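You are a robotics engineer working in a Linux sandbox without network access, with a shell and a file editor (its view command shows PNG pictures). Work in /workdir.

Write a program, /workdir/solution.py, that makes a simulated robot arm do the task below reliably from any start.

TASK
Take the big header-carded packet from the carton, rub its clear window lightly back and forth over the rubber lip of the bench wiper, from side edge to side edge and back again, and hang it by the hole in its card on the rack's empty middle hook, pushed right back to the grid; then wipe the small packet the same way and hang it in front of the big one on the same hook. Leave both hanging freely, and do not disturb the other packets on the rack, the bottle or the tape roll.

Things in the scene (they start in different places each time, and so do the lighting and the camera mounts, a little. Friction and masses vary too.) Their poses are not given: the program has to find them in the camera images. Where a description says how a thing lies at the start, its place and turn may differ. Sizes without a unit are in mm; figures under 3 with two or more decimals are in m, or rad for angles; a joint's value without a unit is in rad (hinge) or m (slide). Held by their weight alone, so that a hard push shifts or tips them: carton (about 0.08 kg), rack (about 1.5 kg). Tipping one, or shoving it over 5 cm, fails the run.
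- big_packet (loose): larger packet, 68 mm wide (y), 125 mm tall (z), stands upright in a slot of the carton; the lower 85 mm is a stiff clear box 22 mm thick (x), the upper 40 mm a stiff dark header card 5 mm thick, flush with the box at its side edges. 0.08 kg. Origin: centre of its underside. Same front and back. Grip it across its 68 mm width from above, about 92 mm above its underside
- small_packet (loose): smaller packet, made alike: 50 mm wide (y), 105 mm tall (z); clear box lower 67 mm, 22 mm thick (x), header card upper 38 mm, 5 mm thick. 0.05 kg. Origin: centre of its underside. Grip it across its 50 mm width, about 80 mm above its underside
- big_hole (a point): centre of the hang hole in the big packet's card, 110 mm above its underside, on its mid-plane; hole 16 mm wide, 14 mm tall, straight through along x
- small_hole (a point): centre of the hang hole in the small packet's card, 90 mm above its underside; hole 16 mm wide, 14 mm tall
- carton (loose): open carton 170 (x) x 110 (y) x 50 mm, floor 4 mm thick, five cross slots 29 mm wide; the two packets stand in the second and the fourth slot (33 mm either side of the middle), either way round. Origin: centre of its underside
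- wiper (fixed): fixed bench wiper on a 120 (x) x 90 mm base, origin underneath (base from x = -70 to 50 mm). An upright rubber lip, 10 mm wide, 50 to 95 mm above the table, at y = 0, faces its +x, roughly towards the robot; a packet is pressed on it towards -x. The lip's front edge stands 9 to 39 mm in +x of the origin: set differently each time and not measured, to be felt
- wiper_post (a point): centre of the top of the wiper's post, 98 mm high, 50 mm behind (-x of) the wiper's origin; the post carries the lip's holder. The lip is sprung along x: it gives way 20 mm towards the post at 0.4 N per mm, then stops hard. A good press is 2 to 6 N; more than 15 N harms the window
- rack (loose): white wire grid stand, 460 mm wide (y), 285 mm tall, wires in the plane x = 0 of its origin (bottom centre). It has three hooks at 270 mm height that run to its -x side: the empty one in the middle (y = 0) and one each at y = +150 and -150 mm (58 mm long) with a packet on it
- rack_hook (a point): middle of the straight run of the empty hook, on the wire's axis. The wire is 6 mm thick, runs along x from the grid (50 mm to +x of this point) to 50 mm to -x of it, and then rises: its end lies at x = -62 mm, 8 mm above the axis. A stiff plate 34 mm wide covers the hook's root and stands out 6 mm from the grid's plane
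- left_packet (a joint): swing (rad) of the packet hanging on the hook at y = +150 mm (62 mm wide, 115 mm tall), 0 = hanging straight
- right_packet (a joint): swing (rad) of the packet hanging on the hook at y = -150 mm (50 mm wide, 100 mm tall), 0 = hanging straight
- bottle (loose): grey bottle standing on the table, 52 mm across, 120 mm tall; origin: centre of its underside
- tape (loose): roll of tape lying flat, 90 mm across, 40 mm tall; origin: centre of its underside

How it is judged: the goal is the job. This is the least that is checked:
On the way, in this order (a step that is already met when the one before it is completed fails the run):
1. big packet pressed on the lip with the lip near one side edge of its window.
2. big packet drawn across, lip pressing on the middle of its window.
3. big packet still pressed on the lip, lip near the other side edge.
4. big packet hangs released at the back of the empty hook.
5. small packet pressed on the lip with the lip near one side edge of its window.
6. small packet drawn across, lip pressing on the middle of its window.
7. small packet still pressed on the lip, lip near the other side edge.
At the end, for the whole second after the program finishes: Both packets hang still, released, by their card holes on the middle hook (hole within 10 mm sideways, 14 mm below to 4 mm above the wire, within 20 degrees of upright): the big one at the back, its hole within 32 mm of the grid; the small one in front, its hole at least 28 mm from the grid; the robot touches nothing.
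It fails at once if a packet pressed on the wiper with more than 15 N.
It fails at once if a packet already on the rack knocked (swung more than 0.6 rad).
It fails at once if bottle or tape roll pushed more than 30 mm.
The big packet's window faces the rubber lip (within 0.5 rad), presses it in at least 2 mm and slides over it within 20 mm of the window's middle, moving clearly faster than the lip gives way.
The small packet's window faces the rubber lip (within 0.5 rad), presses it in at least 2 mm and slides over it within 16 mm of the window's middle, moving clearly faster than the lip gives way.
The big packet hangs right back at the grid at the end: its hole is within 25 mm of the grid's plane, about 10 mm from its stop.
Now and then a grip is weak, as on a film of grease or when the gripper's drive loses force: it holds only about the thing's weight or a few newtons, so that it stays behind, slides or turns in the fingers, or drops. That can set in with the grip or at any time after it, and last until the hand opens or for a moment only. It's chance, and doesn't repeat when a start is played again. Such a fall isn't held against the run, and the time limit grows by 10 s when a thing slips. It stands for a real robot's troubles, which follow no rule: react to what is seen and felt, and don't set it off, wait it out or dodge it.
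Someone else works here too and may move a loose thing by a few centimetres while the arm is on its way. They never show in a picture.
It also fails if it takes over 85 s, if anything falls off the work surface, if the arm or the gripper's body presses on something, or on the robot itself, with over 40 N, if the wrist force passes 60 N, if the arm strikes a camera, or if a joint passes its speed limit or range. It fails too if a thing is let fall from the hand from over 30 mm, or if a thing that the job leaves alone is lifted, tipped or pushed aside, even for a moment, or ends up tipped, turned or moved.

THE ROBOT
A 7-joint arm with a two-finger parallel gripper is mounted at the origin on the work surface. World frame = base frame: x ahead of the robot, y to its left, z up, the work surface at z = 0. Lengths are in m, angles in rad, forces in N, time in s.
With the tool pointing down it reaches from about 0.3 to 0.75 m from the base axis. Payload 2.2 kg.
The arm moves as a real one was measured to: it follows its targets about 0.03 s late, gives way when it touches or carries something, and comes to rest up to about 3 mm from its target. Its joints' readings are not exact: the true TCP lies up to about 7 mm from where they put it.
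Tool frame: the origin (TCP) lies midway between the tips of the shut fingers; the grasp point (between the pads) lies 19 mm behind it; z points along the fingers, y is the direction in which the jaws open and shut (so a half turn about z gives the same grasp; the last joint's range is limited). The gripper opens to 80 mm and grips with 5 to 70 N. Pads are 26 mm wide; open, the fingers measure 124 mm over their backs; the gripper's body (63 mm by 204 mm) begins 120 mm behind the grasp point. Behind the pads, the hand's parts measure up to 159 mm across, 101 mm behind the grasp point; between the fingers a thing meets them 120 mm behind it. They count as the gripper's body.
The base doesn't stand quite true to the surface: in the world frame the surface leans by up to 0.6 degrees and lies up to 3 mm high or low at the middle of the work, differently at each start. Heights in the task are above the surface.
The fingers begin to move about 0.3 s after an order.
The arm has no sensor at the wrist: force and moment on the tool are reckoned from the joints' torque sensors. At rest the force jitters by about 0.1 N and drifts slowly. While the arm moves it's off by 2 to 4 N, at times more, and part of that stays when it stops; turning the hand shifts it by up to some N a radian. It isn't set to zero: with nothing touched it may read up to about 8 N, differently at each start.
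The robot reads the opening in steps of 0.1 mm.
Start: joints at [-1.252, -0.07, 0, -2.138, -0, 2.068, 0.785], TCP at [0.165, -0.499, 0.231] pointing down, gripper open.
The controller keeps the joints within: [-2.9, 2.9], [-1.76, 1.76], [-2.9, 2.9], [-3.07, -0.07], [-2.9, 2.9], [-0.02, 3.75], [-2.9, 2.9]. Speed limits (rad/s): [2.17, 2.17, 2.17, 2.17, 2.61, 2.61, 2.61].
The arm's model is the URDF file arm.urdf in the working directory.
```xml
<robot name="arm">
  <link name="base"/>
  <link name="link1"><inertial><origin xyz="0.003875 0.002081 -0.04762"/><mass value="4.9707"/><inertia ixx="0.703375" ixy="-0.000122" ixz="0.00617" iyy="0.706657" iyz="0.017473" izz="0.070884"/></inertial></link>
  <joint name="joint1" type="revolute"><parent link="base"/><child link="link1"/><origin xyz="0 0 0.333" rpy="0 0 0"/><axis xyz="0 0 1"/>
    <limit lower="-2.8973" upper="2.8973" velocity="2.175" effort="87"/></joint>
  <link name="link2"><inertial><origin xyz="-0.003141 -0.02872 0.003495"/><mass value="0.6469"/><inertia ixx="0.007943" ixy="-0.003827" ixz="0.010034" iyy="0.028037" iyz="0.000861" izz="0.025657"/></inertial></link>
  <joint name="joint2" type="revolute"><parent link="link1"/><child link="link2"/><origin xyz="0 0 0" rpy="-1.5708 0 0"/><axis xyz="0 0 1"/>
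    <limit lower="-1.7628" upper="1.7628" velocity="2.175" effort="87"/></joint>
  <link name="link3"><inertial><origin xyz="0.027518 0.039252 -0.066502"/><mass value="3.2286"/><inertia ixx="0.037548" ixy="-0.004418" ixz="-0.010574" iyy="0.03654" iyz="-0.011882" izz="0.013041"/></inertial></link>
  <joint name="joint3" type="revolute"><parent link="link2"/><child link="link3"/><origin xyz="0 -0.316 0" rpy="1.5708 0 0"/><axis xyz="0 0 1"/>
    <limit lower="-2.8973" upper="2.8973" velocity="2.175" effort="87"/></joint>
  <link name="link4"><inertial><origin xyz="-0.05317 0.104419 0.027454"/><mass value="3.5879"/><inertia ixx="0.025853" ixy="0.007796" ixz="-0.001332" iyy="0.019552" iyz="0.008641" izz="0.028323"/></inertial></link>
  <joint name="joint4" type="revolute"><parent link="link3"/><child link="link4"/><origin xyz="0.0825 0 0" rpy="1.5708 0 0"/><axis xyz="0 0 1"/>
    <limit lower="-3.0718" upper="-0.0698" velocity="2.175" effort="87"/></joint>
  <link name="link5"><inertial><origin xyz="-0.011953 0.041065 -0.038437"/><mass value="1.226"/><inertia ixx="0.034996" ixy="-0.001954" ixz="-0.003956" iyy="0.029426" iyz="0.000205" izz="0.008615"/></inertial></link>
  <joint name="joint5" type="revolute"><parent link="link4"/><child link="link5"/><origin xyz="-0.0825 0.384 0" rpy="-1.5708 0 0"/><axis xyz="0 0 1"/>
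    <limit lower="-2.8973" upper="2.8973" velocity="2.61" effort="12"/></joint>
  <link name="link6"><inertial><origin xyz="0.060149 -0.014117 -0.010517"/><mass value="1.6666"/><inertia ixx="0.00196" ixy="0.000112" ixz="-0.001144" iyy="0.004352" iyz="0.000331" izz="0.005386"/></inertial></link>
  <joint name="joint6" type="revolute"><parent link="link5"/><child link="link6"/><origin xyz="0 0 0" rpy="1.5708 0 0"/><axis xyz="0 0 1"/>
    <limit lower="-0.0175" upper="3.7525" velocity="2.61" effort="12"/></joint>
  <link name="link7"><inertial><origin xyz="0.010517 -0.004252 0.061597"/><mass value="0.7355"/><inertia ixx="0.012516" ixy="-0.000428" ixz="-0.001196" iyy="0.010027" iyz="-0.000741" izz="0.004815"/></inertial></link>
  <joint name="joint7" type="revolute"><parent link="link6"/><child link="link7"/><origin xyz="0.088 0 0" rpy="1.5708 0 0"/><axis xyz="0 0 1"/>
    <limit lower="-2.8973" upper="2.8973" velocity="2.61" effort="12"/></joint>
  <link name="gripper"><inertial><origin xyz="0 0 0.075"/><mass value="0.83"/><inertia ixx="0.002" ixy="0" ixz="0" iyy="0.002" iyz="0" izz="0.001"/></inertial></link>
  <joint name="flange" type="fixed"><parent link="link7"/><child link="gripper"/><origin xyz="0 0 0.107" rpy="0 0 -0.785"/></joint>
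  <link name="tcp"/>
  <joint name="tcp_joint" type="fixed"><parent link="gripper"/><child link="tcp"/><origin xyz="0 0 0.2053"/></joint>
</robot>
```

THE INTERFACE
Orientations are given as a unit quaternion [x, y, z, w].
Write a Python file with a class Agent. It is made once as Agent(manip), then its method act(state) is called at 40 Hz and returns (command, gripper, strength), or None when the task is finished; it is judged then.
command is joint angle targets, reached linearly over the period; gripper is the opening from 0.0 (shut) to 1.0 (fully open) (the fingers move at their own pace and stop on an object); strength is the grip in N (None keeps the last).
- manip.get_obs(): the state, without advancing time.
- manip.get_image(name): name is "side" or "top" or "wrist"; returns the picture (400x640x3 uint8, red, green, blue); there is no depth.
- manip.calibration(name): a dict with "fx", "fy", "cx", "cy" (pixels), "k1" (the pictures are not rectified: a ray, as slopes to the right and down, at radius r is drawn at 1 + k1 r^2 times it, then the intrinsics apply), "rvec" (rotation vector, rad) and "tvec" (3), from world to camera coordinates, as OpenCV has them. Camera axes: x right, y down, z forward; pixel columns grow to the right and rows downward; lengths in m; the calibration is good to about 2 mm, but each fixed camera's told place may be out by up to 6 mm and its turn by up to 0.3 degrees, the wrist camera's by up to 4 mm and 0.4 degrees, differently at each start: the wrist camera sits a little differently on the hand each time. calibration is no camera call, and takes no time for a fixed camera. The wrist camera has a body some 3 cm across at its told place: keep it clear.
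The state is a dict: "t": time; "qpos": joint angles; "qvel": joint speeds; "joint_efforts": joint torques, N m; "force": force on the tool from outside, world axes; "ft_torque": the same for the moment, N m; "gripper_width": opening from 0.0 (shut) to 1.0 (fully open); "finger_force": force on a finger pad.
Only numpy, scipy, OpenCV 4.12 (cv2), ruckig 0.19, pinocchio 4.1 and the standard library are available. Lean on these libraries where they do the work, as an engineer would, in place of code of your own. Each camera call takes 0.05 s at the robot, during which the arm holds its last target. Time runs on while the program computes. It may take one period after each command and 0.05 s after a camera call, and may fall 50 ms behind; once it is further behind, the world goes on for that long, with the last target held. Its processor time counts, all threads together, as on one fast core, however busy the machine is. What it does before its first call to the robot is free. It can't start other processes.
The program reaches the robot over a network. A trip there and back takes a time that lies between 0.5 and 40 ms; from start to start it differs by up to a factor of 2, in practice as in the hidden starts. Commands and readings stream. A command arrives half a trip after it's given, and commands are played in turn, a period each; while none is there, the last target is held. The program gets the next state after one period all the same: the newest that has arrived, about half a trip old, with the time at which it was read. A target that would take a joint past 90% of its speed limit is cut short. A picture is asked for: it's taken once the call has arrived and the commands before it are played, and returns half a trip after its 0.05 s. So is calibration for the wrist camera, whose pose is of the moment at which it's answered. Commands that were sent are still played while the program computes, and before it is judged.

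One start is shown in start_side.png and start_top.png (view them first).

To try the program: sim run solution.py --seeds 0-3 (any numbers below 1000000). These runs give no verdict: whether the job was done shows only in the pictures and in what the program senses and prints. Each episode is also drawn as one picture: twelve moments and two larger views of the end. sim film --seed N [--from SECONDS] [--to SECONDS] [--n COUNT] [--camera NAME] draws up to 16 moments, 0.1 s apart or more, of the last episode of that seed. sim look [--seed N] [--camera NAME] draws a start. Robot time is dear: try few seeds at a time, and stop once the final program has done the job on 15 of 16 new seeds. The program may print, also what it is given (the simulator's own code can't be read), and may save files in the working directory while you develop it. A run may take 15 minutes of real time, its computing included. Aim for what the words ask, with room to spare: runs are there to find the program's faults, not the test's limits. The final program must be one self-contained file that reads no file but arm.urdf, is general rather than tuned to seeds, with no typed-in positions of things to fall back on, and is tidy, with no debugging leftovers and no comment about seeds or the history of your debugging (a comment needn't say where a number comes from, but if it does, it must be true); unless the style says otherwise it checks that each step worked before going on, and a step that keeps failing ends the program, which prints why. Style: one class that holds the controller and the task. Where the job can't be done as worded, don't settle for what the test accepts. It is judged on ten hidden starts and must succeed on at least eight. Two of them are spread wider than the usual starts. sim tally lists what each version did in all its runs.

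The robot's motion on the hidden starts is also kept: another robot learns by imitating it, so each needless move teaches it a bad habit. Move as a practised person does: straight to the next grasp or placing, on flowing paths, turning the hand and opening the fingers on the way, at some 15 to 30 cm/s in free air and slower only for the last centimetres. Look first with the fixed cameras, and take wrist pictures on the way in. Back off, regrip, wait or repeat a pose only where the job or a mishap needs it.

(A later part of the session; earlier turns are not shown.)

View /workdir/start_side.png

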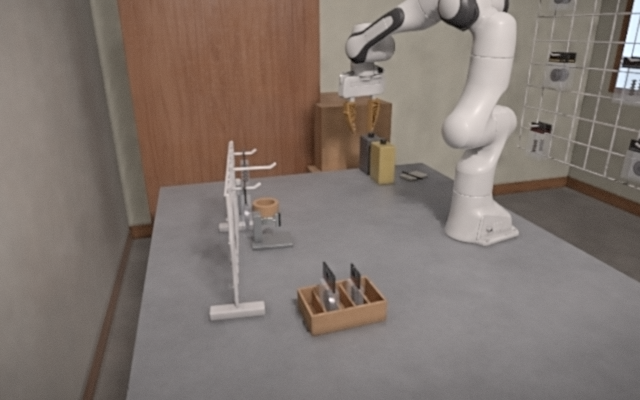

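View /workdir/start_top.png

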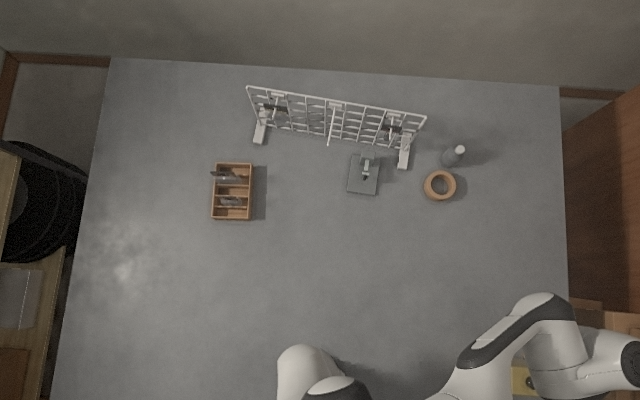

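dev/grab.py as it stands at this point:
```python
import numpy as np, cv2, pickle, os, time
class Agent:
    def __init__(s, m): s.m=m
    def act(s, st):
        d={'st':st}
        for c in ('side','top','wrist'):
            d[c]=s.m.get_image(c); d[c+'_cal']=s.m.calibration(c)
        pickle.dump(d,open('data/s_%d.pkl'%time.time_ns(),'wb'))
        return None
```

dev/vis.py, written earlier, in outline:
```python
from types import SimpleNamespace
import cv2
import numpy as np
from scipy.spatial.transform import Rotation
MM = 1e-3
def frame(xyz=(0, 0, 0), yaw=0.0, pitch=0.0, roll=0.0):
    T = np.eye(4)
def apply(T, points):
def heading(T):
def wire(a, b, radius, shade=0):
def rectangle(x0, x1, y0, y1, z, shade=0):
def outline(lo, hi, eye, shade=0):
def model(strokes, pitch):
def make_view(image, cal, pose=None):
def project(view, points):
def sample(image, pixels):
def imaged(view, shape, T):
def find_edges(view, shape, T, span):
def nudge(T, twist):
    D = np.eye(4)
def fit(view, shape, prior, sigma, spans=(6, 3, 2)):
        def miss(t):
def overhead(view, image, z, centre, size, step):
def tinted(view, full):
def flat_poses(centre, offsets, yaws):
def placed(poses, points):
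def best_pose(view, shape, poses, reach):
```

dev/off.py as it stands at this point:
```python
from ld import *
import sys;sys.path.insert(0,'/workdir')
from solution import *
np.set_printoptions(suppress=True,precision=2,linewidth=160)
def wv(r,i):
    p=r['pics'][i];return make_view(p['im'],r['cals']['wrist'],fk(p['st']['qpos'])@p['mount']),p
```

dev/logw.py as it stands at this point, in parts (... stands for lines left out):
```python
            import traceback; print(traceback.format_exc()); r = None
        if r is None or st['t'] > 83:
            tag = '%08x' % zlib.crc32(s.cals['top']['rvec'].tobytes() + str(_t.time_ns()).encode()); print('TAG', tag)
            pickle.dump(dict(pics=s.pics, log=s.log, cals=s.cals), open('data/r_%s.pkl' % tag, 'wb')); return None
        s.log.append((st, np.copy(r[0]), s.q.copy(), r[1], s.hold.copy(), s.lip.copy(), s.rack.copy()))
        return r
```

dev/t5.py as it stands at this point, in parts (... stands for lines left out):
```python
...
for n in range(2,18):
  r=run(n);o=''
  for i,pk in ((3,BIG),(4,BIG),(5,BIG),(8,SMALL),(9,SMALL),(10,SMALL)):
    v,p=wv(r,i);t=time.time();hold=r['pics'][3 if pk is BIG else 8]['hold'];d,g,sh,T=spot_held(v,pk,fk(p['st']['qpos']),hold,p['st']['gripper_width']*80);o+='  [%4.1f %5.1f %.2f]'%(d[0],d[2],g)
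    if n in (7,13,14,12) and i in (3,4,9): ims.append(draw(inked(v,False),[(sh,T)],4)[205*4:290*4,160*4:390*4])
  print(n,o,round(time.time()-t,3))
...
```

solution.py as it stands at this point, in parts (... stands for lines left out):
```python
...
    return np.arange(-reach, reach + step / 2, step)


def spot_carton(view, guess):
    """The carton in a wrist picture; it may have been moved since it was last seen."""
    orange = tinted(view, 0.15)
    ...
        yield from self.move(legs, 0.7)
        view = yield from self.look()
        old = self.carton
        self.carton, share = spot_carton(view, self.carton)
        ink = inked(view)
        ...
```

```bash
cd /workdir; cp solution.py dev/old.py; cat > solution.py <<'E'
"""Wipe two header-carded packets on the bench wiper and hang them on the rack's middle hook.

The top camera gives the rough layout. On the way in to each thing the wrist camera fits an edge
model of it, so that the arm's and the camera's errors largely cancel. Poses are 4x4 matrices in
metres; models and offsets are written in mm. A packet's frame lies in its hang hole, z up its card.
"""
from collections import deque
from types import SimpleNamespace

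import cv2
import numpy as np
import pinocchio as pin
from scipy.spatial.transform import Rotation

MM = 1e-3
PERIOD = 0.025
STROKE = 80  # the gripper's full opening, mm
STRENGTH = 60  # N
FRICTION = np.array([1.3, 1.6, 0, 1.1, 3.0, 1.5, 3.5]) * 1e-3  # fed forward against each joint's friction, rad
PRESS, LIP_RATE = 4.0, 0.4  # N, N per mm
HOOK_SEEN_HIGH = 2.2  # mm by which the hook is seen higher than it is felt, on average

BIG = SimpleNamespace(name="big", width=68, height=125, box=85, hole=110, grip=94, hang=16.5, hang_range=(8, 22))
SMALL = SimpleNamespace(name="small", width=50, height=105, box=67, hole=90, grip=82, hang=55, hang_range=(36, 90))


# ---------------------------------------------------------------- geometry

def frame(xyz=(0, 0, 0), yaw=0.0, pitch=0.0, roll=0.0):
    T = np.eye(4)
    T[:3, :3] = Rotation.from_euler("ZYX", [yaw, pitch, roll]).as_matrix()
    T[:3, 3] = xyz
    return T


def at(T, x=0, y=0, z=0, pitch=0.0):
    """The pose (x, y, z) mm along T's own axes, pitched forward."""
    return T @ frame(np.array([x, y, z]) * MM, pitch=pitch)


def apply(T, points):
    return np.asarray(points) @ T[:3, :3].T + T[:3, 3]


def offset(origin, T):
    """Where T lies in origin's axes, mm."""
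    return apply(np.linalg.inv(origin), T[:3, 3]) / MM


def heading(T):
    return np.arctan2(T[1, 0], T[0, 0])


def bearing(T):
    return np.arctan2(T[1, 3], T[0, 3])


def level(T, z=None):
    return frame((*T[:2, 3], T[2, 3] if z is None else z), heading(T))


def coordinates(T):
    """Position and Euler angles, with the yaw in the turn that the last joint's range covers."""
    yaw, pitch, roll = Rotation.from_matrix(T[:3, :3]).as_euler("ZYX")
    lowest = bearing(T) - 0.75 * np.pi
    return np.r_[T[:3, 3], lowest + (yaw - lowest) % (2 * np.pi), pitch, roll]


def sweep(reach, step):
    return np.arange(-reach, reach + step / 2, step)


# ---------------------------------------------------------------- edge models
# A stroke is an edge (radius 0) or a wire. Its shade is +1 if brighter inside, -1 if darker, 0 if either.

def wire(a, b, radius, shade=0):
    return [[*a, *b, radius, shade]]


def rectangle(x0, x1, y0, y1, z, shade=0):
    corners = [(x0, y0, z), (x1, y0, z), (x1, y1, z), (x0, y1, z)]
    return [[*corners[i], *corners[(i + 1) % 4], 0, shade] for i in range(4)]


def model(strokes, pitch):
    """Cut strokes into pieces about pitch mm long. A stroke listed twice counts double."""
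    rows = []
    for s in np.array(strokes, float):
        count = max(1, round(np.linalg.norm(s[3:6] - s[:3]) / pitch))
        step = (s[3:6] - s[:3]) / count
        rows += [[*(s[:3] + (i + 0.5) * step), *(step / 2), *s[6:]] for i in range(count)]
    rows = np.array(rows)
    return SimpleNamespace(at=rows[:, :3] * MM, half=rows[:, 3:6] * MM, radius=rows[:, 6] * MM, shade=rows[:, 7])


RACK = model(
    [s for y in np.linspace(-230, 230, 10)[1:-1] for s in wire((0, y, 30), (0, y, 285), 2.2)]
    + [s for z in np.linspace(20, 285, 6) for s in wire((4, -230, z), (4, 230, z), 2.2, 1)]
    + [s for y in (-230, 230) for s in wire((0, y, 30), (0, y, 285), 4) + rectangle(-60, 60, y - 15, y + 15, 16, 1)]
    + 3 * (wire((-8, 0, 270), (-100, 0, 270), 3) + wire((-100, 0, 270), (-112, 0, 278), 3)
           + wire((-114.7, 1.5, 279), (-114.7, -1.5, 279), 0)), 20)
RACK_FEET = model([s for y in (-230, 230) for s in rectangle(-60, -10, y - 15, y + 15, 16, 1)[::2]
                   + 3 * wire((-60, y + 12, 16), (-60, y - 12, 16), 0, 1)], 14)
RACK_TOP = model(wire((-112, 0, 278), (0, 0, 278), 0) + wire((0, -230, 285), (0, 230, 285), 0)
                 + [s for y in (-150, 150) for s in wire((-70, y, 278), (0, y, 278), 0)], 5)
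CARTON_RIM = model(rectangle(-85, 85, -55, 55, 50, 1), 20)
CARTON = model(rectangle(-85, 85, -55, 55, 50) + rectangle(-81, 81, -51, 51, 50, -1)
               + [s for x in (-49.8, -16.6, 16.6, 49.8) for s in wire((x, -50, 50), (x, 50, 50), 2, 1)], 12)
WIPER_BASE = model(rectangle(-70, 50, -45, 45, 10), 10)
# These two have their origin under the lip's front edge.
LIP_ROUGH = model(wire((-12, -10, 97), (-12, 10, 97), 3, 1) + wire((-4, -3, 85), (-4, 3, 85), 4, -1)
                  + wire((-50, 0, 83), (-20, 0, 83), 6, 1), 5)
LIP = model(2 * (rectangle(-16, -9, -10.6, 10.6, 96.5, 1) + wire((-48, 0, 83.5), (-24, 0, 83.5), 5.3, 1))
            + rectangle(-70, 10, -44.3, 44.3, 10)[::2], 7)
OPEN_FINGERS = model([s for g in (1, -1) for s in
                      wire((12.4, g * 39.5, -2.4), (-12.4, g * 39.5, -2.4), 0, g)
                      + wire((-12.4, g * 39.5, -2.4), (-12.6, g * 39.5, -50), 0, g)
                      + wire((12.4, g * 43.3, -2.4), (12.6, g * 57.4, -30), 0, -g)], 5)


# ---------------------------------------------------------------- pictures

def make_view(image, calibration, pose=None):
    """A picture with its lens and its camera's pose. Edges are sought only above its row 'bottom'."""
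    if pose is None:
        to_camera = np.eye(4)
        to_camera[:3, :3] = Rotation.from_rotvec(calibration["rvec"]).as_matrix()
        to_camera[:3, 3] = calibration["tvec"]
        pose = np.linalg.inv(to_camera)
    rgb = cv2.GaussianBlur(image.astype(np.float32), (0, 0), 0.7)
    return SimpleNamespace(rgb=rgb, grey=cv2.cvtColor(rgb, cv2.COLOR_RGB2GRAY), pose=pose, bottom=len(image),
                           focal=np.array([calibration["fx"], calibration["fy"]]),
                           centre=np.array([calibration["cx"], calibration["cy"]]), k1=calibration["k1"])


def altered(view, **changes):
    return SimpleNamespace(**{**vars(view), **changes})


def ahead(view):
    """The part of a wrist picture that the fingers and a held packet leave free."""
    return altered(view, bottom=230)


def tinted(view, full):
    """The view with brightness replaced by how much more orange than the table a pixel is, up to full."""
    red, blue = view.rgb[..., 0], view.rgb[..., 2]
    tint = (red - blue) / (red + blue + 20)
    tint = np.clip((tint - np.median(tint[::8, ::8])) / full, 0, 1) * 100
    return altered(view, grey=tint, rgb=cv2.merge([tint] * 3))


def inked(view, shaded=True):
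    """The view with only dark, colourless things such as the cards left dark.
    If shaded, colour is weighed against brightness, so that cardboard in deep shadow drops out too."""
    red, blue = view.rgb[..., 0], view.rgb[..., 2]
    colour = red - np.median(red[::8, ::8] / (blue[::8, ::8] + 1)) * blue
    colour = 500 * (colour / (red + blue + 20) - 0.01) if shaded else 2 * colour
    ink = np.minimum(red + np.maximum(colour, 0), 1.1 * np.median(red[::8, ::8]))
    return altered(view, grey=ink, rgb=cv2.merge([ink] * 3))


def project(view, points):
    local = (points - view.pose[:3, 3]) @ view.pose[:3, :3]
    slopes = local[..., :2] / np.maximum(local[..., 2:], 0.01)
    r2 = np.minimum(slopes[..., :1] ** 2 + slopes[..., 1:] ** 2, 2.0)
    return slopes * (1 + view.k1 * r2) * view.focal + view.centre


def sample(image, pixels):
    flat = pixels.reshape(len(pixels), -1, 2).astype(np.float32)
    values = cv2.remap(image, flat, None, cv2.INTER_LINEAR, borderMode=cv2.BORDER_REPLICATE)
    return values.reshape(pixels.shape[:-1] + image.shape[2:])


def overhead(view, centre, size, step):
    """The view resampled on a level grid about a point, and the grid's points."""
    x, y = (c + sweep(s / 2, step) for c, s in zip(centre, size))
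    grid = np.stack(np.broadcast_arrays(x[:, None], y[None], centre[2]), -1)
    return sample(view.grey, project(view, grid)), grid


def match(image, grid, patches, reach, yaws, method):
    """The level pose at which a pattern of patches (x0, x1, y0, y1, value) best matches an overhead image."""
    step = grid[1, 0, 0] - grid[0, 0, 0]
    middle = np.round(np.array(reach) * MM / step).astype(int)
    matches = []
    for yaw in yaws:
        pattern, turn = np.zeros(2 * middle + 1, np.float32), frame(yaw=yaw)
        for *sides, value in patches:
            corners = apply(turn, np.array(rectangle(*sides, 0))[:, :3])[:, :2] * MM / step + middle
            cv2.fillConvexPoly(pattern, np.round(corners[:, ::-1] * 16).astype(np.int32), value, shift=4)
        _, score, _, (j, i) = cv2.minMaxLoc(cv2.matchTemplate(image, pattern / np.linalg.norm(pattern), method))
        matches.append((frame(grid[i + middle[0], j + middle[1]], yaw), score))
    return best(matches)


def best(results):
    return max(results, key=lambda result: result[1])


def level_poses(T, xs, ys, turns=(0.0,), zs=(0.0,)):
    """Candidate poses (x, y, z, yaw) at offsets along T's axes."""
    grid = np.stack(np.meshgrid(xs, ys, zs, turns), -1).reshape(-1, 4)
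    return np.c_[apply(T, grid[:, :3] * MM), grid[:, 3] + heading(T)]


def brightness(view, poses, points):
    """The view's brightness at a thing's points, for each of its candidate poses."""
    c, s = np.cos(poses[:, 3:]), np.sin(poses[:, 3:])
    x, y, z = np.transpose(points)
    world = np.stack([c * x - s * y, s * x + c * y, z + 0 * c], -1) + poses[:, None, :3]
    return sample(view.grey, project(view, world))


def search(view, shape, poses, reach):
    """The candidate pose at which the model's edges have most contrast over reach mm, and that contrast."""
    middle = poses.mean(0)
    across = np.cross(shape.half, offset(frame(middle[:3], middle[3]), view.pose) * MM - shape.at)
    across *= ((shape.radius + reach * MM) / np.linalg.norm(across, axis=1))[:, None]
    is_wire = shape.radius[:, None] > 0
    inside, outside, other = (brightness(view, poses, shape.at + across * k)
                              for k in (np.where(is_wire, 0, -1), 1, np.where(is_wire, -1, 1)))
    signed = np.minimum(shape.shade * (inside - outside), shape.shade * (inside - other))
    score = np.tanh(np.where(shape.shade == 0, np.abs(inside - outside), signed) / 20).mean(1)
    k = np.argmax(score)
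    return frame(poses[k, :3], poses[k, 3]), score[k]


def imaged(view, shape, T):
    """A model's pieces in pixels: centre, half-length, outward normal, half-width, and which are in view."""
    points, half = apply(T, shape.at), shape.half @ T[:3, :3].T
    pixel = project(view, points)
    along = project(view, points + half) - pixel
    length = np.linalg.norm(along, axis=1) + 1e-9
    normal = along[:, ::-1] * [-1, 1] / length[:, None]
    side = np.cross(points - view.pose[:3, 3], half)
    side *= (shape.radius / (np.linalg.norm(side, axis=1) + 1e-12))[:, None]
    width = np.abs(((project(view, points + side) - pixel) * normal).sum(1))
    seen = ((pixel > 4) & (pixel < [view.grey.shape[1] - 5, view.bottom - 5])).all(1)
    return pixel, along, normal, width, seen & (length > 0.3)


def find_edges(view, shape, T, span):
    """For the pieces in view: their index, the best edge within span pixels, their normal and a weight."""
    *pieces, seen = imaged(view, shape, T)
    if seen.sum() < 4:
        return None
    pixel, along, normal, width, shade = (a[seen] for a in (*pieces, shape.shade[:, None]))
    steps = sweep(span + 1.5, 1.0)
    lanes = pixel[:, None] + along[:, None] * np.linspace(-0.75, 0.75, 4)[:, None]
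    flanks = []
    for side in (1, -1):
        across = (steps + side * width[:, None])[..., None] * normal[:, None]
        slope = np.diff(sample(view.rgb, lanes[:, :, None] + across[:, None]).mean(1), axis=1)
        flanks.append(np.where(shade == 0, np.sqrt((slope ** 2).mean(2)), np.maximum(-side * shade * slope.mean(2), 0)))
    response = np.where(width[:, None] > 0, np.sqrt(flanks[0] * flanks[1]), flanks[0])
    shifts = sweep(span, 1.0)
    k = np.argmax(response[:, 1:-1] * np.exp(-0.5 * (shifts / span) ** 2), axis=1)
    a, b, c = (response[np.arange(len(k)), k + i] for i in range(3))
    peak = (b >= a) & (b >= c)
    shift = shifts[k] + np.where(peak, 0.5 * (c - a) / np.maximum(2 * b - a - c, 1e-6), 0)
    return np.flatnonzero(seen), pixel + shift[:, None] * normal, normal, peak * np.clip((b - 1.5) / 5, 0, 1)


def nudge(T, twist):
    return T @ pin.SE3(pin.exp3(twist[3:]), twist[:3]).homogeneous


def fit(view, shape, prior, spread, spans):
    """Refine a pose on the picture's edges, searching each of spans (pixels) in turn. spread is the prior's
    uncertainty along and about its own axes (mm, mrad). Returns the pose and the share of edges found."""
    twist, stiffness = np.zeros(6), (np.array(spread) * MM) ** -2.0
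    for span in spans:
        edges = find_edges(view, shape, nudge(prior, twist), span)
        if edges is None:
            return prior, 0.0
        index, found, normal, weight = edges
        error, *nudged = (((project(view, apply(nudge(prior, twist + d), shape.at[index])) - found) * normal).sum(1)
                          for d in np.vstack([np.zeros(6), np.eye(6) * 1e-5]))
        J = (np.transpose(nudged) - error[:, None]) * 1e5
        step = np.zeros(6)
        for scale in span * np.array([1, 0.6, 0.4, 0.25, 0.25]):
            w = weight / (1 + ((error + J @ step) / scale) ** 2) ** 2
            step = -np.linalg.solve(J.T @ (J * w[:, None]) + np.diag(stiffness), J.T @ (w * error) + stiffness * twist)
        twist = twist + step
    return nudge(prior, twist), np.mean((np.abs(error + J @ step) < 1) & (weight > 0.2))


# ---------------------------------------------------------------- finding things from the top camera

def find_rack(view):
    grey, grid = overhead(view, (0.65, 0, 0.277), (0.75, 1.3), 0.004)
    ridges = np.minimum(cv2.morphologyEx(grey, cv2.MORPH_TOPHAT, np.ones((5, 5))), 40)
    top = [(18, 32, -230, 230, -0.5), (5, 7, -230, 230, 1), (-112, 0, -1, 1, 3),
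           (-5, -3, 135, 165, 1), (-5, -3, -165, -135, 1)]
    T = match(ridges, grid, top, (200, 260), sweep(0.7, 0.035), cv2.TM_CCORR)[0]
    return fit(view, RACK, level(T, 0), (5, 5, 1, 2, 2, 30), (4, 2, 2))


def find_carton(view):
    step = 0.003
    orange, grid = overhead(tinted(view, 0.2), (0.52, 0, 0.04), (0.7, 1.3), step)
    mask = cv2.morphologyEx((orange > 45).astype(np.uint8), cv2.MORPH_CLOSE, np.ones((5, 5)))
    boxes = [(np.eye(4), -1.0)]
    for contour in cv2.findContours(mask, cv2.RETR_EXTERNAL, cv2.CHAIN_APPROX_SIMPLE)[0]:
        corners = cv2.boxPoints(cv2.minAreaRect(contour))[:, ::-1] * step + grid[0, 0, :2]
        short, long = sorted(np.diff(corners[:3], axis=0), key=np.linalg.norm)
        x, y = long * np.sign(long @ corners.mean(0))
        misfit = abs(np.linalg.norm(short) - 0.115) + abs(np.linalg.norm(long) - 0.173)
        boxes.append((frame((*corners.mean(0), 0), np.arctan2(y, x)), -misfit))
    return fit(view, CARTON, best(boxes)[0], (5, 5, 1, 2, 2, 30), (3, 2, 2))


def find_lip(view, rack):
    """The wiper's frame, moved to the lip's front edge: a black spot before a bright arm, over the base."""
    area = (0.52, 0, 0.085), (0.6, 1.1), 0.003
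    grey, grid = overhead(view, *area)
    dark = cv2.morphologyEx(grey, cv2.MORPH_BLACKHAT, np.ones((9, 9))) / (grey + 10)
    dark *= (overhead(tinted(view, 0.2), *area)[0] < 40) & (apply(np.linalg.inv(rack), grid)[..., 0] < -0.08)
    spots = np.argwhere(dark == cv2.dilate(dark, np.ones((9, 9))))
    heads = [search(view, LIP_ROUGH, level_poses(frame((*grid[i, j, :2], 0), np.pi), (-2, 1, 4, 7), (-3, 0, 3),
                                                 sweep(0.8, 0.1)), 4)
             for i, j in spots[np.argsort(-dark[tuple(spots.T)])[:12]]]
    wipers = []
    for head, score in sorted(heads, key=lambda head: -head[1])[:4]:
        poses = level_poses(at(head, -24), sweep(18, 3), sweep(9, 3), sweep(0.2, 0.05))
        base, base_score = search(view, WIPER_BASE, poses, 3)
        base = fit(view, WIPER_BASE, base, (5, 5, 1, 2, 2, 50), (2, 2))[0]
        wipers.append((frame(head[:3, 3], heading(base)), (score + base_score) / 2))
    return best(wipers)


# ---------------------------------------------------------------- placing things with the wrist camera

def spot_carton(view, guess):
    """The carton near guess, or further off if someone has moved it."""
    orange = tinted(view, 0.15)
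    for reach, turn in ((20, 0), (76, 0.4)):
        T, score = search(orange, CARTON_RIM, level_poses(guess, sweep(reach, 4), sweep(reach, 4), sweep(turn, 0.05)), 4)
        if score > 0.85:
            break
    T = fit(orange, CARTON_RIM, T, (4, 4, 4, 2, 2, 40), (8, 4, 2))[0]
    return fit(view, CARTON, level(T), (2, 2, 4, 5, 5, 10), (2, 2, 2))


def spot_lip(view, guess):
    T = search(view, LIP_ROUGH, level_poses(guess, sweep(26, 2), sweep(24, 2)), 3)[0]
    T, score = search(view, LIP, level_poses(T, sweep(6, 1), sweep(4, 1), sweep(0.14, 0.02)), 1.2)
    return fit(view, LIP, T, (2, 2, 2, 3, 3, 20), (3, 2))[0], score


def spot_rack(view, guess):
    """The rack near guess, or further off if someone has moved it."""
    spread, fits = (4, 4, 4, 12, 12, 20), []
    for reach, turn in ((20, 0.02), (68, 0.12)):
        T = search(view, RACK_FEET, level_poses(guess, sweep(reach, 4), sweep(reach, 4), sweep(turn, 0.02)), 4)[0]
        T = fit(view, RACK_FEET, T, (4, 4, 1, 1, 1, 20), (8, 6))[0]
        fits += [fit(view, RACK, T @ frame((0, 0, z), roll=roll), spread, (8, 5, 3))
                 for z in (-0.004, 0.003) for roll in (-0.012, 0, 0.012)]
        T, share = fit(view, RACK, best(fits)[0], spread, (5, 3, 2, 2))
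        if share > 0.5:
            break
    return T, share


def spot_strip(ink, poses, half_width, z, ends, spread):
    """The candidate pose at which a card's top shows best as an evenly dark strip of just the given width,
    refined, and how well. ends is the stretch of its 5 mm thickness over which its ends can be seen."""
    def shade(xs, ys):
        return brightness(ink, poses, np.array([(x, y, z) for x in xs for y in ys]) * MM)

    along = np.linspace(3 - half_width, half_width - 3, 7)
    strip = shade((-1.5, 1.5), along)
    beside = [shade((x,), along).mean(1) - strip.mean(1) for x in (-3.6, 3.6)]
    beyond = [shade(ends, (g * (half_width + 1.2), g * (half_width + 2.5))).mean(1)
              - shade(ends, (g * (half_width - 1.2),)).mean(1) for g in (-1, 1)]
    contrast = np.minimum(*beyond) + 0.5 * np.maximum(*beside) + 0.25 * np.minimum(*beside) - 2 * strip.std(1)
    score = contrast / strip.mean(1).clip(50)
    k = np.argmax(score)
    shape = model(rectangle(-2.5, 2.5, -half_width, half_width, z, -1)[1::2]
                  + 6 * rectangle(*ends, -half_width, half_width, z, -1)[::2], 6)
    return fit(ink, shape, frame(poses[k, :3], poses[k, 3]), spread, (3, 2))[0], score[k]


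def spot_upright(ink, packet, poses, height_spread=0.2):
    return spot_strip(ink, poses, packet.width / 2, packet.height - packet.hole, (-1, 1), (1, 2, height_spread, 2, 2, 20))


def spot_in_slot(ink, packet, carton, slot):
    poses = level_poses(at(carton, 33 * slot, 0, 4 + packet.hole), sweep(7, 1), sweep(53 - packet.width / 2, 1))
    return spot_upright(ink, packet, poses)


def spot_on_hook(view, packet, rack, near, far):
    poses = level_poses(at(rack, z=266 - HOOK_SEEN_HIGH), -np.arange(near, far, 0.8), sweep(7, 1), sweep(0.12, 0.04))
    return spot_upright(inked(view), packet, poses)


def spot_held(view, packet, expected, hold, gap):
    """How far (mm) the top of a gripped card lies from where it is expected, and how well it shows.
    Between the pads, which it sinks into, it ends at their gap; ahead of them it shows its full width."""
    ink = altered(inked(view, shaded=False), pose=np.linalg.inv(expected) @ view.pose)
    z = packet.height - packet.hole
    poses = level_poses(np.eye(4), sweep(14, 0.7), (0,), zs=np.arange(-36, 10, 1.0))
    sunk = apply(hold, poses[:, :3] + np.array([-2.5, 0, z]) * MM)[:, 0] < 10.6 * MM
    cases = (sunk, (gap - 0.3) / 2, (-2.1, -0.9)), (~sunk, packet.width / 2, (0.9, 2.1))
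    T, score = best(spot_strip(ink, poses[where], half_width, z, ends, (2, 1, 3, 1, 1, 20))
                    for where, half_width, ends in cases if where.any())
    return T[:3, 3] / MM, score


def spot_lying(view, packet, near):
    """A packet lying on its face: a frame in its hole with x towards the card's top and z up, and a score."""
    ink, y = inked(view), packet.width / 2
    top, foot = packet.height - packet.hole, packet.box - packet.hole
    card = [(foot - 8, top + 8, -y - 8, y + 8, 1), (foot, top, -y, y, -1), (-7, 7, -8, 8, 1)]
    matches = []
    for z in (0.014, 0.04, 0.064):
        grey, grid = overhead(ink, near + (0, 0, z), (0.55, 0.7), 0.0025)
        matches.append(match(grey, grid, card, (52, 52), np.arange(0, 2 * np.pi, 0.2), cv2.TM_CCOEFF_NORMED))
    T, score = best(matches)
    shape = model(rectangle(foot, top, -y, y, 0, -1) + 2 * rectangle(-7, 7, -8, 8, 0, 1), 5)
    return at(fit(view, shape, T, (5, 5, 12, 30, 30, 100), (6, 4, 2, 2))[0], z=-2.5), score


def grasp(packet, lean):
    """An upright packet's frame in the tool's when the hand leans back by lean. The pads are set back so
    that their tips stand out little more than the packet's box."""
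    back = 19 * np.sin(lean) + 13 * np.cos(lean) - 13.5
    tool = at(at(np.eye(4), -back, 0, packet.grip - packet.hole, -lean), z=-19) @ frame(roll=np.pi)
    return np.linalg.inv(tool)


class Agent:
    """The task is a generator that yields one joint target per period. Its steps return whether they worked.

    All moves steer the frame self.hold, fixed in the tool: the packet as it is, or is about to be, gripped.
    A step leaves its way out in self.way_out, so that the next step's move flows on from it.
    """

    def __init__(self, manip):
        self.manip = manip
        self.arm = pin.buildModelFromUrdf("arm.urdf")
        self.data = self.arm.createData()
        self.tcp = self.arm.getFrameId("tcp")
        self.forces = deque(maxlen=30)
        self.lag, self.trim, self.drag = 2.5, np.zeros(7), np.zeros(7)
        self.opening, self.carrying, self.way_out = 1.0, False, []
        self.script = self.job()

    def act(self, state):
        self.state = state
        self.forces.append(state["force"])
        if self.carrying and state["finger_force"] < 0.7 * STRENGTH < self.firmest:
            self.doubtful = True
        self.firmest = max(self.firmest, state["finger_force"]) if self.carrying else 0.0
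        try:
            return next(self.script), self.opening, STRENGTH
        except StopIteration:
            return None
        except RuntimeError as reason:
            print(f"Stopped: {reason}.")
            return None

    # ------------------------------------------------------------ controller

    def forward(self, q):
        pin.framesForwardKinematics(self.arm, self.data, q)
        return self.data.oMf[self.tcp].homogeneous.copy()

    def inverse(self, T, q):
        """Joint angles near q for a tool pose. Joint 3 stays put, which keeps the elbow up."""
        q, free = q.copy(), [0, 1, 3, 4, 5, 6]
        for _ in range(3):
            now = self.forward(q)
            error = np.r_[T[:3, 3] - now[:3, 3], pin.log3(T[:3, :3] @ now[:3, :3].T)]
            J = pin.computeFrameJacobian(self.arm, self.data, q, self.tcp, pin.LOCAL_WORLD_ALIGNED)[:, free]
            q[free] += np.linalg.solve(J.T @ J + 1e-5 * np.eye(6), J.T @ error)
        return np.clip(q, self.arm.lowerPositionLimit + 0.03, self.arm.upperPositionLimit - 0.03)

    def command(self, q):
        """The target that brings the joints to q: friction is fed forward, and what error remains after
        the lag (in periods, learnt on the way) is integrated out while the arm is slow."""
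        k = int(self.lag)
        step = self.sent[k] - self.sent[k + 1]
        error = self.sent[k] - (self.lag - k) * step - self.state["qpos"]
        self.lag = np.clip(self.lag + 0.05 * error @ step / (step @ step + 2e-4), 0.5, 5.0)
        self.trim = np.clip(self.trim + 0.07 * error / (1 + step @ step / 0.015 ** 2), -0.01, 0.01)
        self.drag += 0.5 * (FRICTION * np.tanh((q - self.q) / 4e-4) - self.drag)
        self.sent.appendleft(q)
        self.q = q
        return q + self.trim + self.drag

    def here(self):
        return self.forward(self.q) @ self.hold

    def width(self):
        return self.state["gripper_width"] * STROKE

    def dropped(self):
        return self.carrying and self.width() < self.packet.width - 12

    def force(self, periods):
        return np.mean(list(self.forces)[-periods:], axis=0)

    def touch(self, limit):
        """A guard that trips when the force on the tool has changed by limit from what it is now."""
        free = self.force(30)
        return lambda: np.linalg.norm(self.force(5) - free) > limit

    def move(self, legs, blend=0.6, guard=lambda: False, shut=False):
        """Follow legs of (pose, speed), rounded off over blend seconds. If the guard trips or the packet
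        drops, brake and return False. With shut, the fingers close on arrival."""
        points = np.array([coordinates(T) for T in [self.here()] + [T for T, _ in legs]])
        steps = np.diff(points, axis=0)
        spans = np.maximum(np.linalg.norm(steps[:, :3], axis=1) / [speed for _, speed in legs],
                           np.linalg.norm(steps[:, 3:] * (1, 1.6, 1), axis=1))
        times = np.r_[0, np.cumsum(spans + 1e-6)]
        window = np.hanning(round(blend / PERIOD) + 2)[1:-1]
        clock = np.arange(1 - len(window), times[-1] / PERIOD + len(window)) * PERIOD
        path = np.transpose([np.convolve(np.interp(clock, times, p), window / window.sum(), "valid") for p in points.T])
        steps, unhold = np.diff(path, axis=0, append=path[-1:]), np.linalg.inv(self.hold)
        k, end, rate, clear = 0.0, len(path) - 1, 1.0, True
        while k < end and rate > 0:
            clear = clear and not self.dropped() and not guard()
            if not clear:
                rate = max(0.0, rate - 1.5 * PERIOD ** 2 / max(np.linalg.norm(steps[int(k)] * (1, 1, 1, 0.3, 0.3, 0.3)), 1e-6))
            elif shut and (end - k) * PERIOD < 0.3:
                self.opening = 0.0
            k = min(k + rate, end)
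            p = path[int(k)] + k % 1 * steps[int(k)]
            goal = self.inverse(frame(p[:3], *p[3:]) @ unhold, self.q)
            periods = int(np.max(np.abs(goal - self.q) / (0.75 * PERIOD * self.arm.velocityLimit))) + 1
            for q in np.linspace(self.q, goal, periods + 1)[1:]:
                yield self.command(q)
        return clear

    def leave_by(self, legs):
        self.way_out = [(T @ np.linalg.inv(self.hold), speed) for T, speed in legs]

    def travel(self, goal, *then):
        """Take the way out, then cross to goal round the arm's own base and in front of the rack's hooks."""
        legs, self.way_out = [(T @ self.hold, speed) for T, speed in self.way_out], []
        start = coordinates(legs[-1][0] if legs else self.here())
        for p in np.linspace(start, coordinates(goal), 13)[1:-1]:
            p[:2] *= max(1, min(0.38, np.hypot(*goal[:2, 3])) / np.hypot(*p[:2]))
            x, y, z = apply(np.linalg.inv(self.rack), p[:3])
            x = min(x, np.interp(abs(y), (0.1, 0.16, 0.24, 0.38), (-0.175, -0.14, -0.14, 0.05)))
            legs.append((frame(apply(self.rack, (x, y, z)), *p[3:]), 0.28))
        return (yield from self.move(legs + [(goal, 0.28), *then], 0.65))

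    def wait(self, seconds, until=lambda: False):
        for _ in range(round(seconds / PERIOD)):
            if until():
                break
            yield self.command(self.q)

    def look(self):
        yield from self.wait(0.05)
        image = self.manip.get_image("wrist")
        self.state = self.manip.get_obs()
        self.sent.extendleft([self.q] * 3)
        return make_view(image, self.lens, self.forward(self.state["qpos"]) @ self.mount)

    def close(self):
        """Let the fingers finish closing; True if they have the packet between them."""
        yield from self.wait(1.3, lambda: self.state["finger_force"] > 10)
        self.carrying = -12 < self.width() - self.packet.width < 4
        return self.carrying

    def release(self):
        self.opening, self.carrying = 1.0, False
        yield from self.wait(1.5, lambda: self.width() > self.packet.width + 9)

    # ------------------------------------------------------------ the job

    def job(self):
        self.survey()
        for self.packet in (BIG, SMALL):
            self.last_seen, self.wiped = self.carton, False
            for _ in range(5):
                if (yield from self.handle_packet()):
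                    break
                yield from self.recover()
            else:
                raise RuntimeError(f"the {self.packet.name} packet could not be wiped and hung in five tries")
        yield from self.move([(T @ self.hold, speed) for T, speed in self.way_out[:1]])
        print("Both packets are wiped and hung.")

    def survey(self):
        """Find the things from the top camera, and the wrist camera's true place from its view of the fingers."""
        self.q = self.state["qpos"].copy()
        self.sent = deque([self.q] * 8, maxlen=8)
        self.top = make_view(self.manip.get_image("top"), self.manip.calibration("top"))
        self.lens = self.manip.calibration("wrist")
        wrist = make_view(self.manip.get_image("wrist"), self.lens)
        wrist.pose = np.linalg.inv(self.forward(self.q)) @ wrist.pose
        fingers, share = fit(tinted(wrist, 0.06), OPEN_FINGERS, np.eye(4), (2,) * 6, (12, 6, 3, 2))
        self.mount = np.linalg.inv(fingers) @ wrist.pose if share > 0.4 else wrist.pose
        self.rack, rack_score = find_rack(self.top)
        self.carton, carton_score = find_carton(self.top)
        self.lip, lip_score = find_lip(self.top, self.rack)
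        for name, score in (("rack", rack_score), ("carton", carton_score), ("wiper", lip_score)):
            if score < 0.25:
                raise RuntimeError(f"the top camera does not show the {name}")

    def handle_packet(self):
        """Fetch the packet from wherever it is, and do what is left of its part of the job."""
        self.hold = grasp(self.packet, self.choose_lean())
        if self.on_hook(self.last_seen):
            T = yield from self.look_on_hook()
            if T is not None:
                return self.hangs_well(T) or ((yield from self.grip(T)) and (yield from self.thread())
                                              and (yield from self.let_hang()))
        T = None
        if np.hypot(*offset(self.carton, self.last_seen)[:2]) < 110:
            T = yield from self.look_in_carton()
        self.doubtful = T is None
        if T is None:
            T = yield from self.look_on_table()
        if T is None or not (yield from self.grip(T)):
            return False
        self.leave_by([(at(self.here(), z=130), 0.22)])
        self.wiped = self.wiped or (yield from self.wipe())
        return self.wiped and (yield from self.hang())

    def choose_lean(self):
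        """The least lean that keeps the hand and its camera clear of the hooks at the carton and the wiper."""
        poses = ([self.wiping(side, -12) for side in (-1, 0, 1)]
                 + [at(self.carton, x, 0, 4 + self.packet.hole) for x in (-33, 33)])
        for lean in (0.26, 0.43, 0.52, 0.61):
            rack = np.vstack([apply(grasp(self.packet, lean) @ np.linalg.inv(T) @ self.rack, RACK_TOP.at) for T in poses])
            body = np.linalg.norm(np.maximum(np.abs(rack - (0, 0, -0.19)) - (0.032, 0.102, 0.07), 0), axis=1)
            camera = np.linalg.norm(rack - self.mount[:3, 3], axis=1)
            if body.min() > 0.02 and camera.min() > 0.03:
                break
        return lean

    def look_in_carton(self):
        packet = self.packet
        x = -60 if packet is BIG else 33 * self.small_slot - 35
        yield from self.travel(at(level(self.carton), x, -8, 120 + packet.hole))
        view = yield from self.look()
        carton, share = spot_carton(view, self.carton)
        if share < 0.35:
            return None
        self.carton, ink = carton, inked(view)
        if packet is BIG:
            slots = {slot: spot_in_slot(ink, BIG, carton, slot) for slot in (-1, 1)}
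            self.small_slot = min(slots, key=lambda slot: slots[slot][1])
            T, score = slots[-self.small_slot]
        else:
            T, score = spot_in_slot(ink, SMALL, carton, self.small_slot)
        if score < 0.1:
            T, score = best(spot_in_slot(ink, packet, carton, slot) for slot in range(-2, 3))
        return T if score > 0.1 else None

    def grip(self, T):
        """Grip the upright packet at T from above."""
        self.last_seen = T
        legs = [(at(T, -12, 0, 75), 0.22), (at(T, z=12), 0.18), (T, 0.08)]
        if not ((yield from self.move(legs, 0.5, self.touch(8), shut=True)) and (yield from self.close())):
            return False
        x, _, z = offset(self.forward(self.state["qpos"]) @ self.hold, T)
        self.hold = self.first_hold = at(self.hold, x, 0, z)
        return True

    def check_hold(self, view):
        """Follow what the packet has slid or turned in the fingers; False if that is too much to go on with."""
        expected = view.pose @ np.linalg.inv(self.mount) @ self.first_hold
        (x, _, z), score = spot_held(view, self.packet, expected, self.first_hold, self.width())
        if score < 0.1:
            return False
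        # The picture gives the height less well than a firm grip from the carton does.
        z *= 1.0 if abs(z) > 4.5 else 0.7 if self.doubtful else 0.0
        top, lever = self.packet.height - self.packet.hole, max(35 + z, 20)
        turn = np.arctan((x - np.clip(x, -1.2, 1.2)) / lever)
        self.hold = at(at(self.first_hold, x, 0, top + z, turn), z=-top)
        return abs(turn) < 0.14 and abs(z) < 12

    def wiping(self, side, gap, lift=0):
        """The packet facing the lip across gap mm, with the lip at one side edge of its window (side = +-1)."""
        packet = self.packet
        return at(self.lip, 11 + gap, side * (packet.width / 2 - 4.5),
                  76 + packet.hole - packet.box / 2 + lift) @ frame(yaw=np.pi)

    def wipe(self):
        """Press the window on the lip at one side edge, draw it across to the other and back."""
        side = np.sign(offset(self.lip, self.last_seen)[1]) or 1
        self.lip = level(self.lip, self.carton[2, 3])
        if not (yield from self.travel(self.wiping(side, 60, 90), (self.wiping(side, 50, 35), 0.2))):
            return False
        view = yield from self.look()
        self.lip, score = spot_lip(ahead(view), self.lip)
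        if score < 0.25:
            raise RuntimeError("the wrist camera does not show the wiper's lip")
        if not self.check_hold(view):
            self.leave_by([(self.wiping(side, 60, 90), 0.2)])
            return False
        free = self.force(30)

        def felt(periods=8):
            return (self.force(periods) - free) @ self.lip[:3, 0]

        def corrected(depth, press):
            """The lip was seen to a mm or two; go by feel where the press is clearly off."""
            return np.clip(depth + (abs(PRESS - press) > 1.4) * 0.7 * (PRESS - press) / LIP_RATE, 5, 15.5)

        depth = 1 + PRESS / LIP_RATE
        good = yield from self.move([(self.wiping(side, 8), 0.15), (self.wiping(side, -depth), 0.04)], 0.5,
                                    lambda: felt(3) > 9)
        if good and corrected(depth, felt(4)) != depth:
            depth = corrected(depth, felt(4))
            good = yield from self.move([(self.wiping(side, -depth), 0.04)], 0.25, lambda: felt(3) > 9)
        for end in (-side, side):
            good = good and (yield from self.move([(self.wiping(end, -depth), 0.09)], 0.45, lambda: not 0.8 < felt() < 9))
            good = good and felt(30) > 1.7
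            depth = corrected(depth, felt(30))
        side = offset(self.lip, self.here())[1] / (self.packet.width / 2 - 4.5)
        self.leave_by([(self.wiping(side, 25), 0.15), (self.wiping(side, 45, 90), 0.25)])
        return good

    def before_hook(self):
        return at(level(self.rack), -170, 0, 293)

    def hang(self):
        """Bring the packet before the hook, place the hook exactly, thread the packet on and let it go."""
        self.rack = level(self.rack, self.carton[2, 3] + 0.004) if self.packet is BIG else self.rack
        if not (yield from self.travel(self.before_hook())):
            return False
        self.aim, misses = np.zeros(2), 0
        for _ in range(5):
            view = yield from self.look()
            rack, share = spot_rack(ahead(view), level(self.rack))
            if not self.check_hold(view):
                return False
            if share < 0.45:
                yield from self.move([(at(self.here(), -10, 0, 30), 0.15)])
                continue
            self.rack = rack
            if np.hypot(*offset(self.before_hook(), self.here())[:2]) < 22:
                if (yield from self.thread()):
                    return (yield from self.let_hang())
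                misses += 1
                if self.dropped() or misses == 2:
                    return False
            legs, self.way_out = [(T @ self.hold, speed) for T, speed in self.way_out], []
            if not (yield from self.move(legs + [(self.before_hook(), 0.15)], 0.45)):
                return False
        raise RuntimeError("the wrist camera does not show the rack's hook")

    def thread(self):
        """Run the hole down the hook's raised end, the card tipped forward to suit it, and along the wire."""
        hang = self.packet.hang
        course = [(-126, 282, 0.17, 0.12), (-112, 277.5, 0.17, 0.04), (-100, 270, 0.17, 0.04), (-92, 269.5, 0.17, 0.06),
                  (-hang - 8, 269, 0, 0.1), (-hang, 267.5, 0, 0.04)]
        wire_frame = at(self.rack, 0, self.aim[0], self.aim[1] - HOOK_SEEN_HIGH)
        course = [(x, (at(wire_frame, x, 0, z, pitch), speed)) for x, z, pitch, speed in course]
        free, touch = self.force(30), self.touch(4.2)

        def reached():
            return offset(self.rack, self.here())[0]

        legs = [leg for x, leg in course[:-1] if x > reached()] + [course[-1][1]]
        clear = yield from self.move(legs, 0.45, lambda: reached() > -122 and touch())
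        self.leave_by([leg for x, leg in course[::-1] if x < reached() - 1])
        if not clear:
            push = (self.force(5) - free) @ self.rack[:3, 1:3]
            self.aim = self.aim + 2.5 * np.sign(push) * (np.abs(push) > 1.5)
        return not self.dropped() and (clear or reached() > -hang - 5)

    def let_hang(self):
        """Let go if the card has kept its place in the fingers, and so is on the wire; then see how it hangs."""
        if not self.check_hold((yield from self.look())):
            return False
        self.last_seen = self.here()
        yield from self.release()
        self.leave_hook()
        distance = -offset(self.rack, self.last_seen)[0]
        T, score = spot_on_hook((yield from self.look()), self.packet, self.rack, max(8, distance - 12), distance + 12)
        return score > 0.1 and self.hangs_well(T)

    def leave_hook(self):
        x = offset(self.rack, self.here())[0]
        self.leave_by([(at(self.rack, x - 35, 0, 325), 0.18), (at(self.rack, min(x - 40, -140), 0, 335), 0.25)])

    def on_hook(self, T):
        x, y, z = offset(self.rack, T)
        return x > -125 and abs(y) < 30 and z > 230

    def hangs_well(self, T):
        near, far = self.packet.hang_range
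        return near < -offset(self.rack, T)[0] < far

    # ------------------------------------------------------------ mishaps

    def recover(self):
        """End up with an empty, open hand, and the packet's whereabouts in self.last_seen."""
        if self.carrying and not self.dropped():
            print(f"{self.state['t']:.1f} s: setting the {self.packet.name} packet down to grip it afresh.")
            yield from self.set_down()
        if self.carrying:
            print(f"{self.state['t']:.1f} s: the {self.packet.name} packet slipped out of the fingers.")
            self.last_seen = self.here()
        if self.opening < 1 or not self.way_out:
            yield from self.release()
            if self.on_hook(self.here()):
                self.leave_hook()
            else:
                here = self.here()
                self.leave_by([(frame(here[:3, 3] + (0, 0, max(0.21 - here[2, 3], 0)), *coordinates(here)[3:]), 0.2)])

    def free_spot(self, reach):
        """A bare place on the table, heading outwards, and the side (+-1) on which reach mm are bare too."""
        step = 0.005
        grey, grid = overhead(self.top, (0.4, 0, 0.02), (0.6, 1.4), step)
        bare = cv2.morphologyEx(grey, cv2.MORPH_GRADIENT, np.ones((3, 3))) < 20
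        room = cv2.distanceTransform(bare.astype(np.uint8), cv2.DIST_L2, 3) * step
        choices = []
        for radius in (380, 410, 440):
            for turn in sweep(0.7, 0.1):
                spot = at(frame(yaw=turn), radius)
                for side in (-1, 1):
                    points = apply(spot, np.linspace((0, 0, 0), (0, side * reach * MM, 0), 7))
                    cells = np.clip(((points - grid[0, 0]) / step).astype(int)[:, :2], 0, np.array(room.shape) - 1)
                    score = min(room[tuple(cells.T)].min(), 0.1, -offset(self.rack, spot)[0] * MM - 0.12)
                    choices.append(((level(spot, self.carton[2, 3]), side),
                                    score - 0.05 * np.linalg.norm((spot - self.here())[:2, 3])))
        return best(choices)[0]

    def set_down(self):
        """Stand the held packet on the table."""
        standing = at(self.free_spot(0)[0], z=self.packet.hole)
        if not (yield from self.travel(at(standing, z=125), (at(standing, z=45), 0.2))):
            return
        self.check_hold((yield from self.look()))
        yield from self.move([(at(standing, z=15), 0.1), (at(standing, z=-5), 0.03)], 0.4, self.touch(4))
        self.last_seen = self.here()
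        yield from self.release()

    def look_on_hook(self):
        yield from self.move([(at(level(self.rack), -120, 0, 340), 0.2)] if not self.way_out else
                             [(self.way_out[0][0] @ self.hold, 0.2), (at(level(self.rack), -120, 0, 340), 0.2)])
        self.way_out = []
        T, score = spot_on_hook((yield from self.look()), self.packet, self.rack, 8, 108)
        return T if score > 0.15 else None

    def look_on_table(self):
        """The packet standing on the table where it was last seen; if it lies about there, stand it up first."""
        packet, table = self.packet, self.carton[2, 3]
        place = level(self.last_seen, table)
        for vantage in (at(place, -50, 0, 250), at(frame(place[:3, 3], bearing(place)), -90, 0, 340)):
            vantage = at(vantage, min(0, -140 - offset(self.rack, vantage)[0]))
            yield from self.travel(vantage)
            view = yield from self.look()
            poses = level_poses(at(place, z=packet.hole), sweep(24, 1.2), sweep(15, 1.5), sweep(0.2, 0.05))
            T, score = spot_upright(inked(view), packet, poses, height_spread=3)
            if score > 0.3:
                return T
            T, score = spot_lying(view, packet, place[:3, 3])
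            if score > 0.6:
                yield from self.stand_up(T)
                return None
        raise RuntimeError(f"the {packet.name} packet is nowhere to be seen")

    def stand_up(self, lying):
        """Grip a lying packet by the top of its box, turn it upright and stand it on a bare place."""
        packet, hand = self.packet, frame(roll=np.pi)
        # The camera goes on the card's side, and so ends up on top, unless the last joint cannot turn that far.
        flip = not -1.8 < coordinates(lying)[3] - bearing(lying) < 3.35
        tool = at(at(lying, packet.box - packet.hole - 10, 0, -3, 0.35 if flip else 0.2)) @ frame(yaw=np.pi * flip)
        self.hold, self.last_seen = hand, level(lying)
        yield from self.travel(at(tool, z=190), (at(tool, z=90), 0.2))
        legs = [(at(tool, z=15), 0.15), (tool, 0.05)]
        if not ((yield from self.move(legs, 0.4, self.touch(8), shut=True)) and (yield from self.close())):
            return
        upright = np.linalg.inv(self.here()) @ lying @ frame(pitch=np.pi / 2) @ frame(yaw=np.pi * (not flip))
        spot, side = self.free_spot(300)
        standing = at(spot, z=packet.hole) @ frame(yaw=(side if flip else -side) * np.pi / 2)
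        goal = standing @ np.linalg.inv(upright)
        self.leave_by([(at(tool, z=190), 0.22)])
        above = frame(goal[:3, 3] + (0, 0, 0.15), heading(goal))
        near = [(frame(goal[:3, 3] + (0, 0, z), *coordinates(goal)[3:]), speed)
                for z, speed in ((0.11, 0.2), (0.025, 0.2), (-0.008, 0.03))]
        if not (yield from self.travel(above, *near[:2])):
            return
        yield from self.move(near[2:], 0.3, self.touch(4))
        self.last_seen = standing
        yield from self.release()
        self.leave_by([(at(self.here(), z=50), 0.15), (frame(at(self.here(), z=50)[:3, 3] + (0, 0, 0.1), *coordinates(goal)[3:]), 0.2)])
E
cd dev; cat > logw.py <<'E'


import pickle, time as _t, zlib
_Agent = Agent
_A = []
def _wrap(name):
    f = globals()[name]
    def g(*a, **k):
        r = f(*a, **k); s = _A[0]
        if name == 'spot_held': d = r[0].round(1)
        elif name in ('spot_carton', 'spot_lip', 'spot_rack'): d = offset(a[1], r[0]).round(1)
        elif name == 'spot_on_hook': d = offset(a[2], r[0]).round(1)
        else: d = (r[0][:3, 3] * 1e3).round()
        s.notes.append('%.1f %s %s %.2f' % (s.state['t'], name[5:], d, r[1])); s.res.append((name, len(s.pics) - 1, r))
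        return r
    globals()[name] = g
for _n in ('spot_held', 'spot_carton', 'spot_lip', 'spot_rack', 'spot_on_hook', 'spot_in_slot', 'spot_lying'): _wrap(_n)
class _M:
    def __init__(s, m, a): s.m, s.a = m, a
    def get_obs(s): return s.m.get_obs()
    def calibration(s, n):
        c = s.m.calibration(n); s.a.cals[n] = c; return c
    def get_image(s, n):
        im = s.m.get_image(n); a = s.a
        a.pics.append(dict(cam=n, im=im, st=s.m.get_obs(), **{k: np.copy(getattr(a, k)) for k in ('mount', 'hold', 'first_hold', 'rack', 'carton', 'lip', 'last_seen') if hasattr(a, k)}))
        return im
class Agent(_Agent):
    def __init__(s, m):
        s.pics, s.log, s.cals, s.notes, s.res = [], [], {}, [], []; _A[:] = [s]
        super().__init__(_M(m, s))
    def choose_lean(s):
        r = super().choose_lean(); s.notes.append('\n%s lean %.2f' % (s.packet.name, r)); return r
    def wipe(s):
        n = len(s.log); r = yield from super().wipe()
        F = np.array([l[0]['force'] for l in s.log[n:]]) @ s.lip[:3, 0]
        s.notes.append('wipe %s %.1f N depth %.1f' % (r, F[-80:].mean() - F[:60].mean(), 11 - offset(s.lip, s.here())[0])); return r
    def thread(s):
        n = len(s.log); f = s.force(30); r = yield from super().thread()
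        F = np.array([l[0]['force'] for l in s.log[n:]]) - f; F = np.array([np.convolve(c, np.ones(5) / 5, 'valid') for c in F.T]).T[15:]
        s.notes.append('thread %s %s' % (r, F[np.argmax(np.linalg.norm(F, axis=1))].round(1) if len(F) else '')); return r
    def act(s, st):
        try: r = super().act(st)
        except Exception:
            import traceback; print(traceback.format_exc()); r = None
        if r is None or st['t'] > 83:
            tag = '%08x' % zlib.crc32(s.cals['top']['rvec'].tobytes() + str(_t.time_ns()).encode()); print('TAG', tag); print(' | '.join(s.notes).replace('  ', ' '))
            print('weak', [round(l[0]['t'], 1) for l, k in zip(s.log[1:], s.log) if l[3] == 0 and l[0]['finger_force'] < 45 <= k[0]['finger_force']])
            pickle.dump(dict(pics=s.pics, log=s.log, cals=s.cals, res=s.res), open('data/r_%s.pkl' % tag, 'wb')); return None
        s.log.append((st, np.copy(r[0]), s.q.copy(), r[1], s.hold.copy(), s.lip.copy(), s.rack.copy()))
        return r
E
cd ..; sim run dev/grab.py --seeds 100-139 | tail -1; cd dev; sed -i 's/import vis/import solution as vis/' ld.py; cat > t8.py <<'E'
from off import *
import time,ld
ims=[]
for i,d in enumerate(ld.D):
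    v=make_view(d['top'],d['top_cal']);t=time.time();R,a=find_rack(v);C,b=find_carton(v);L,c=find_lip(v,R);t=time.time()-t
    w=make_view(d['wrist'],d['wrist_cal']);w.pose=np.linalg.inv(fk(d['st']['qpos']))@w.pose;F,g=fit(tinted(w,.06),OPEN_FINGERS,np.eye(4),(2,)*6,(12,6,3,2))
    print(i,np.array([a,b,c,g,t]),(R[:2,3]*1e3).round(),(C[:2,3]*1e3).round(),round(heading(C),2),offset(R,L)[:2].round(),F[:3,3]*1e3)
    ims.append(cv2.resize(draw(v,[(RACK_FEET,R),(CARTON_RIM,C),(LIP,L)],1)[50:290,110:560],(270,144),interpolation=cv2.INTER_AREA))
save('z',tile(ims,7))
for n in range(2,18):
  r=run(n);o=''
  for i,pk in ((3,BIG),(4,BIG),(5,BIG),(8,SMALL),(9,SMALL),(10,SMALL)):
    v,p=wv(r,i);t=time.time();hold=r['pics'][3 if pk is BIG else 8]['hold'];d,g=spot_held(v,pk,fk(p['st']['qpos'])@hold,hold,p['st']['gripper_width']*80);o+=' [%4.1f %5.1f %.2f]'%(d[0],d[2],g)
  t=time.time()-t
  for i,pk,a in ((6,BIG,17),(11,SMALL,55)):
    v,p=wv(r,i);T,g=spot_on_hook(v,pk,p['rack'],max(8,a-12),a+12);o+=' hook %.1f %.2f'%(offset(p['rack'],T)[0],g)
  for i,pk in ((2,BIG),(7,SMALL)):
    v,p=wv(r,i);C,g=spot_carton(v,p['carton']);o+=' '+str(np.array([spot_in_slot(inked(v),pk,C,s)[1] for s in (-1,1)]))
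  print(n,o,round(t,3))
E
OMP_NUM_THREADS=1 python3 t8.py
```

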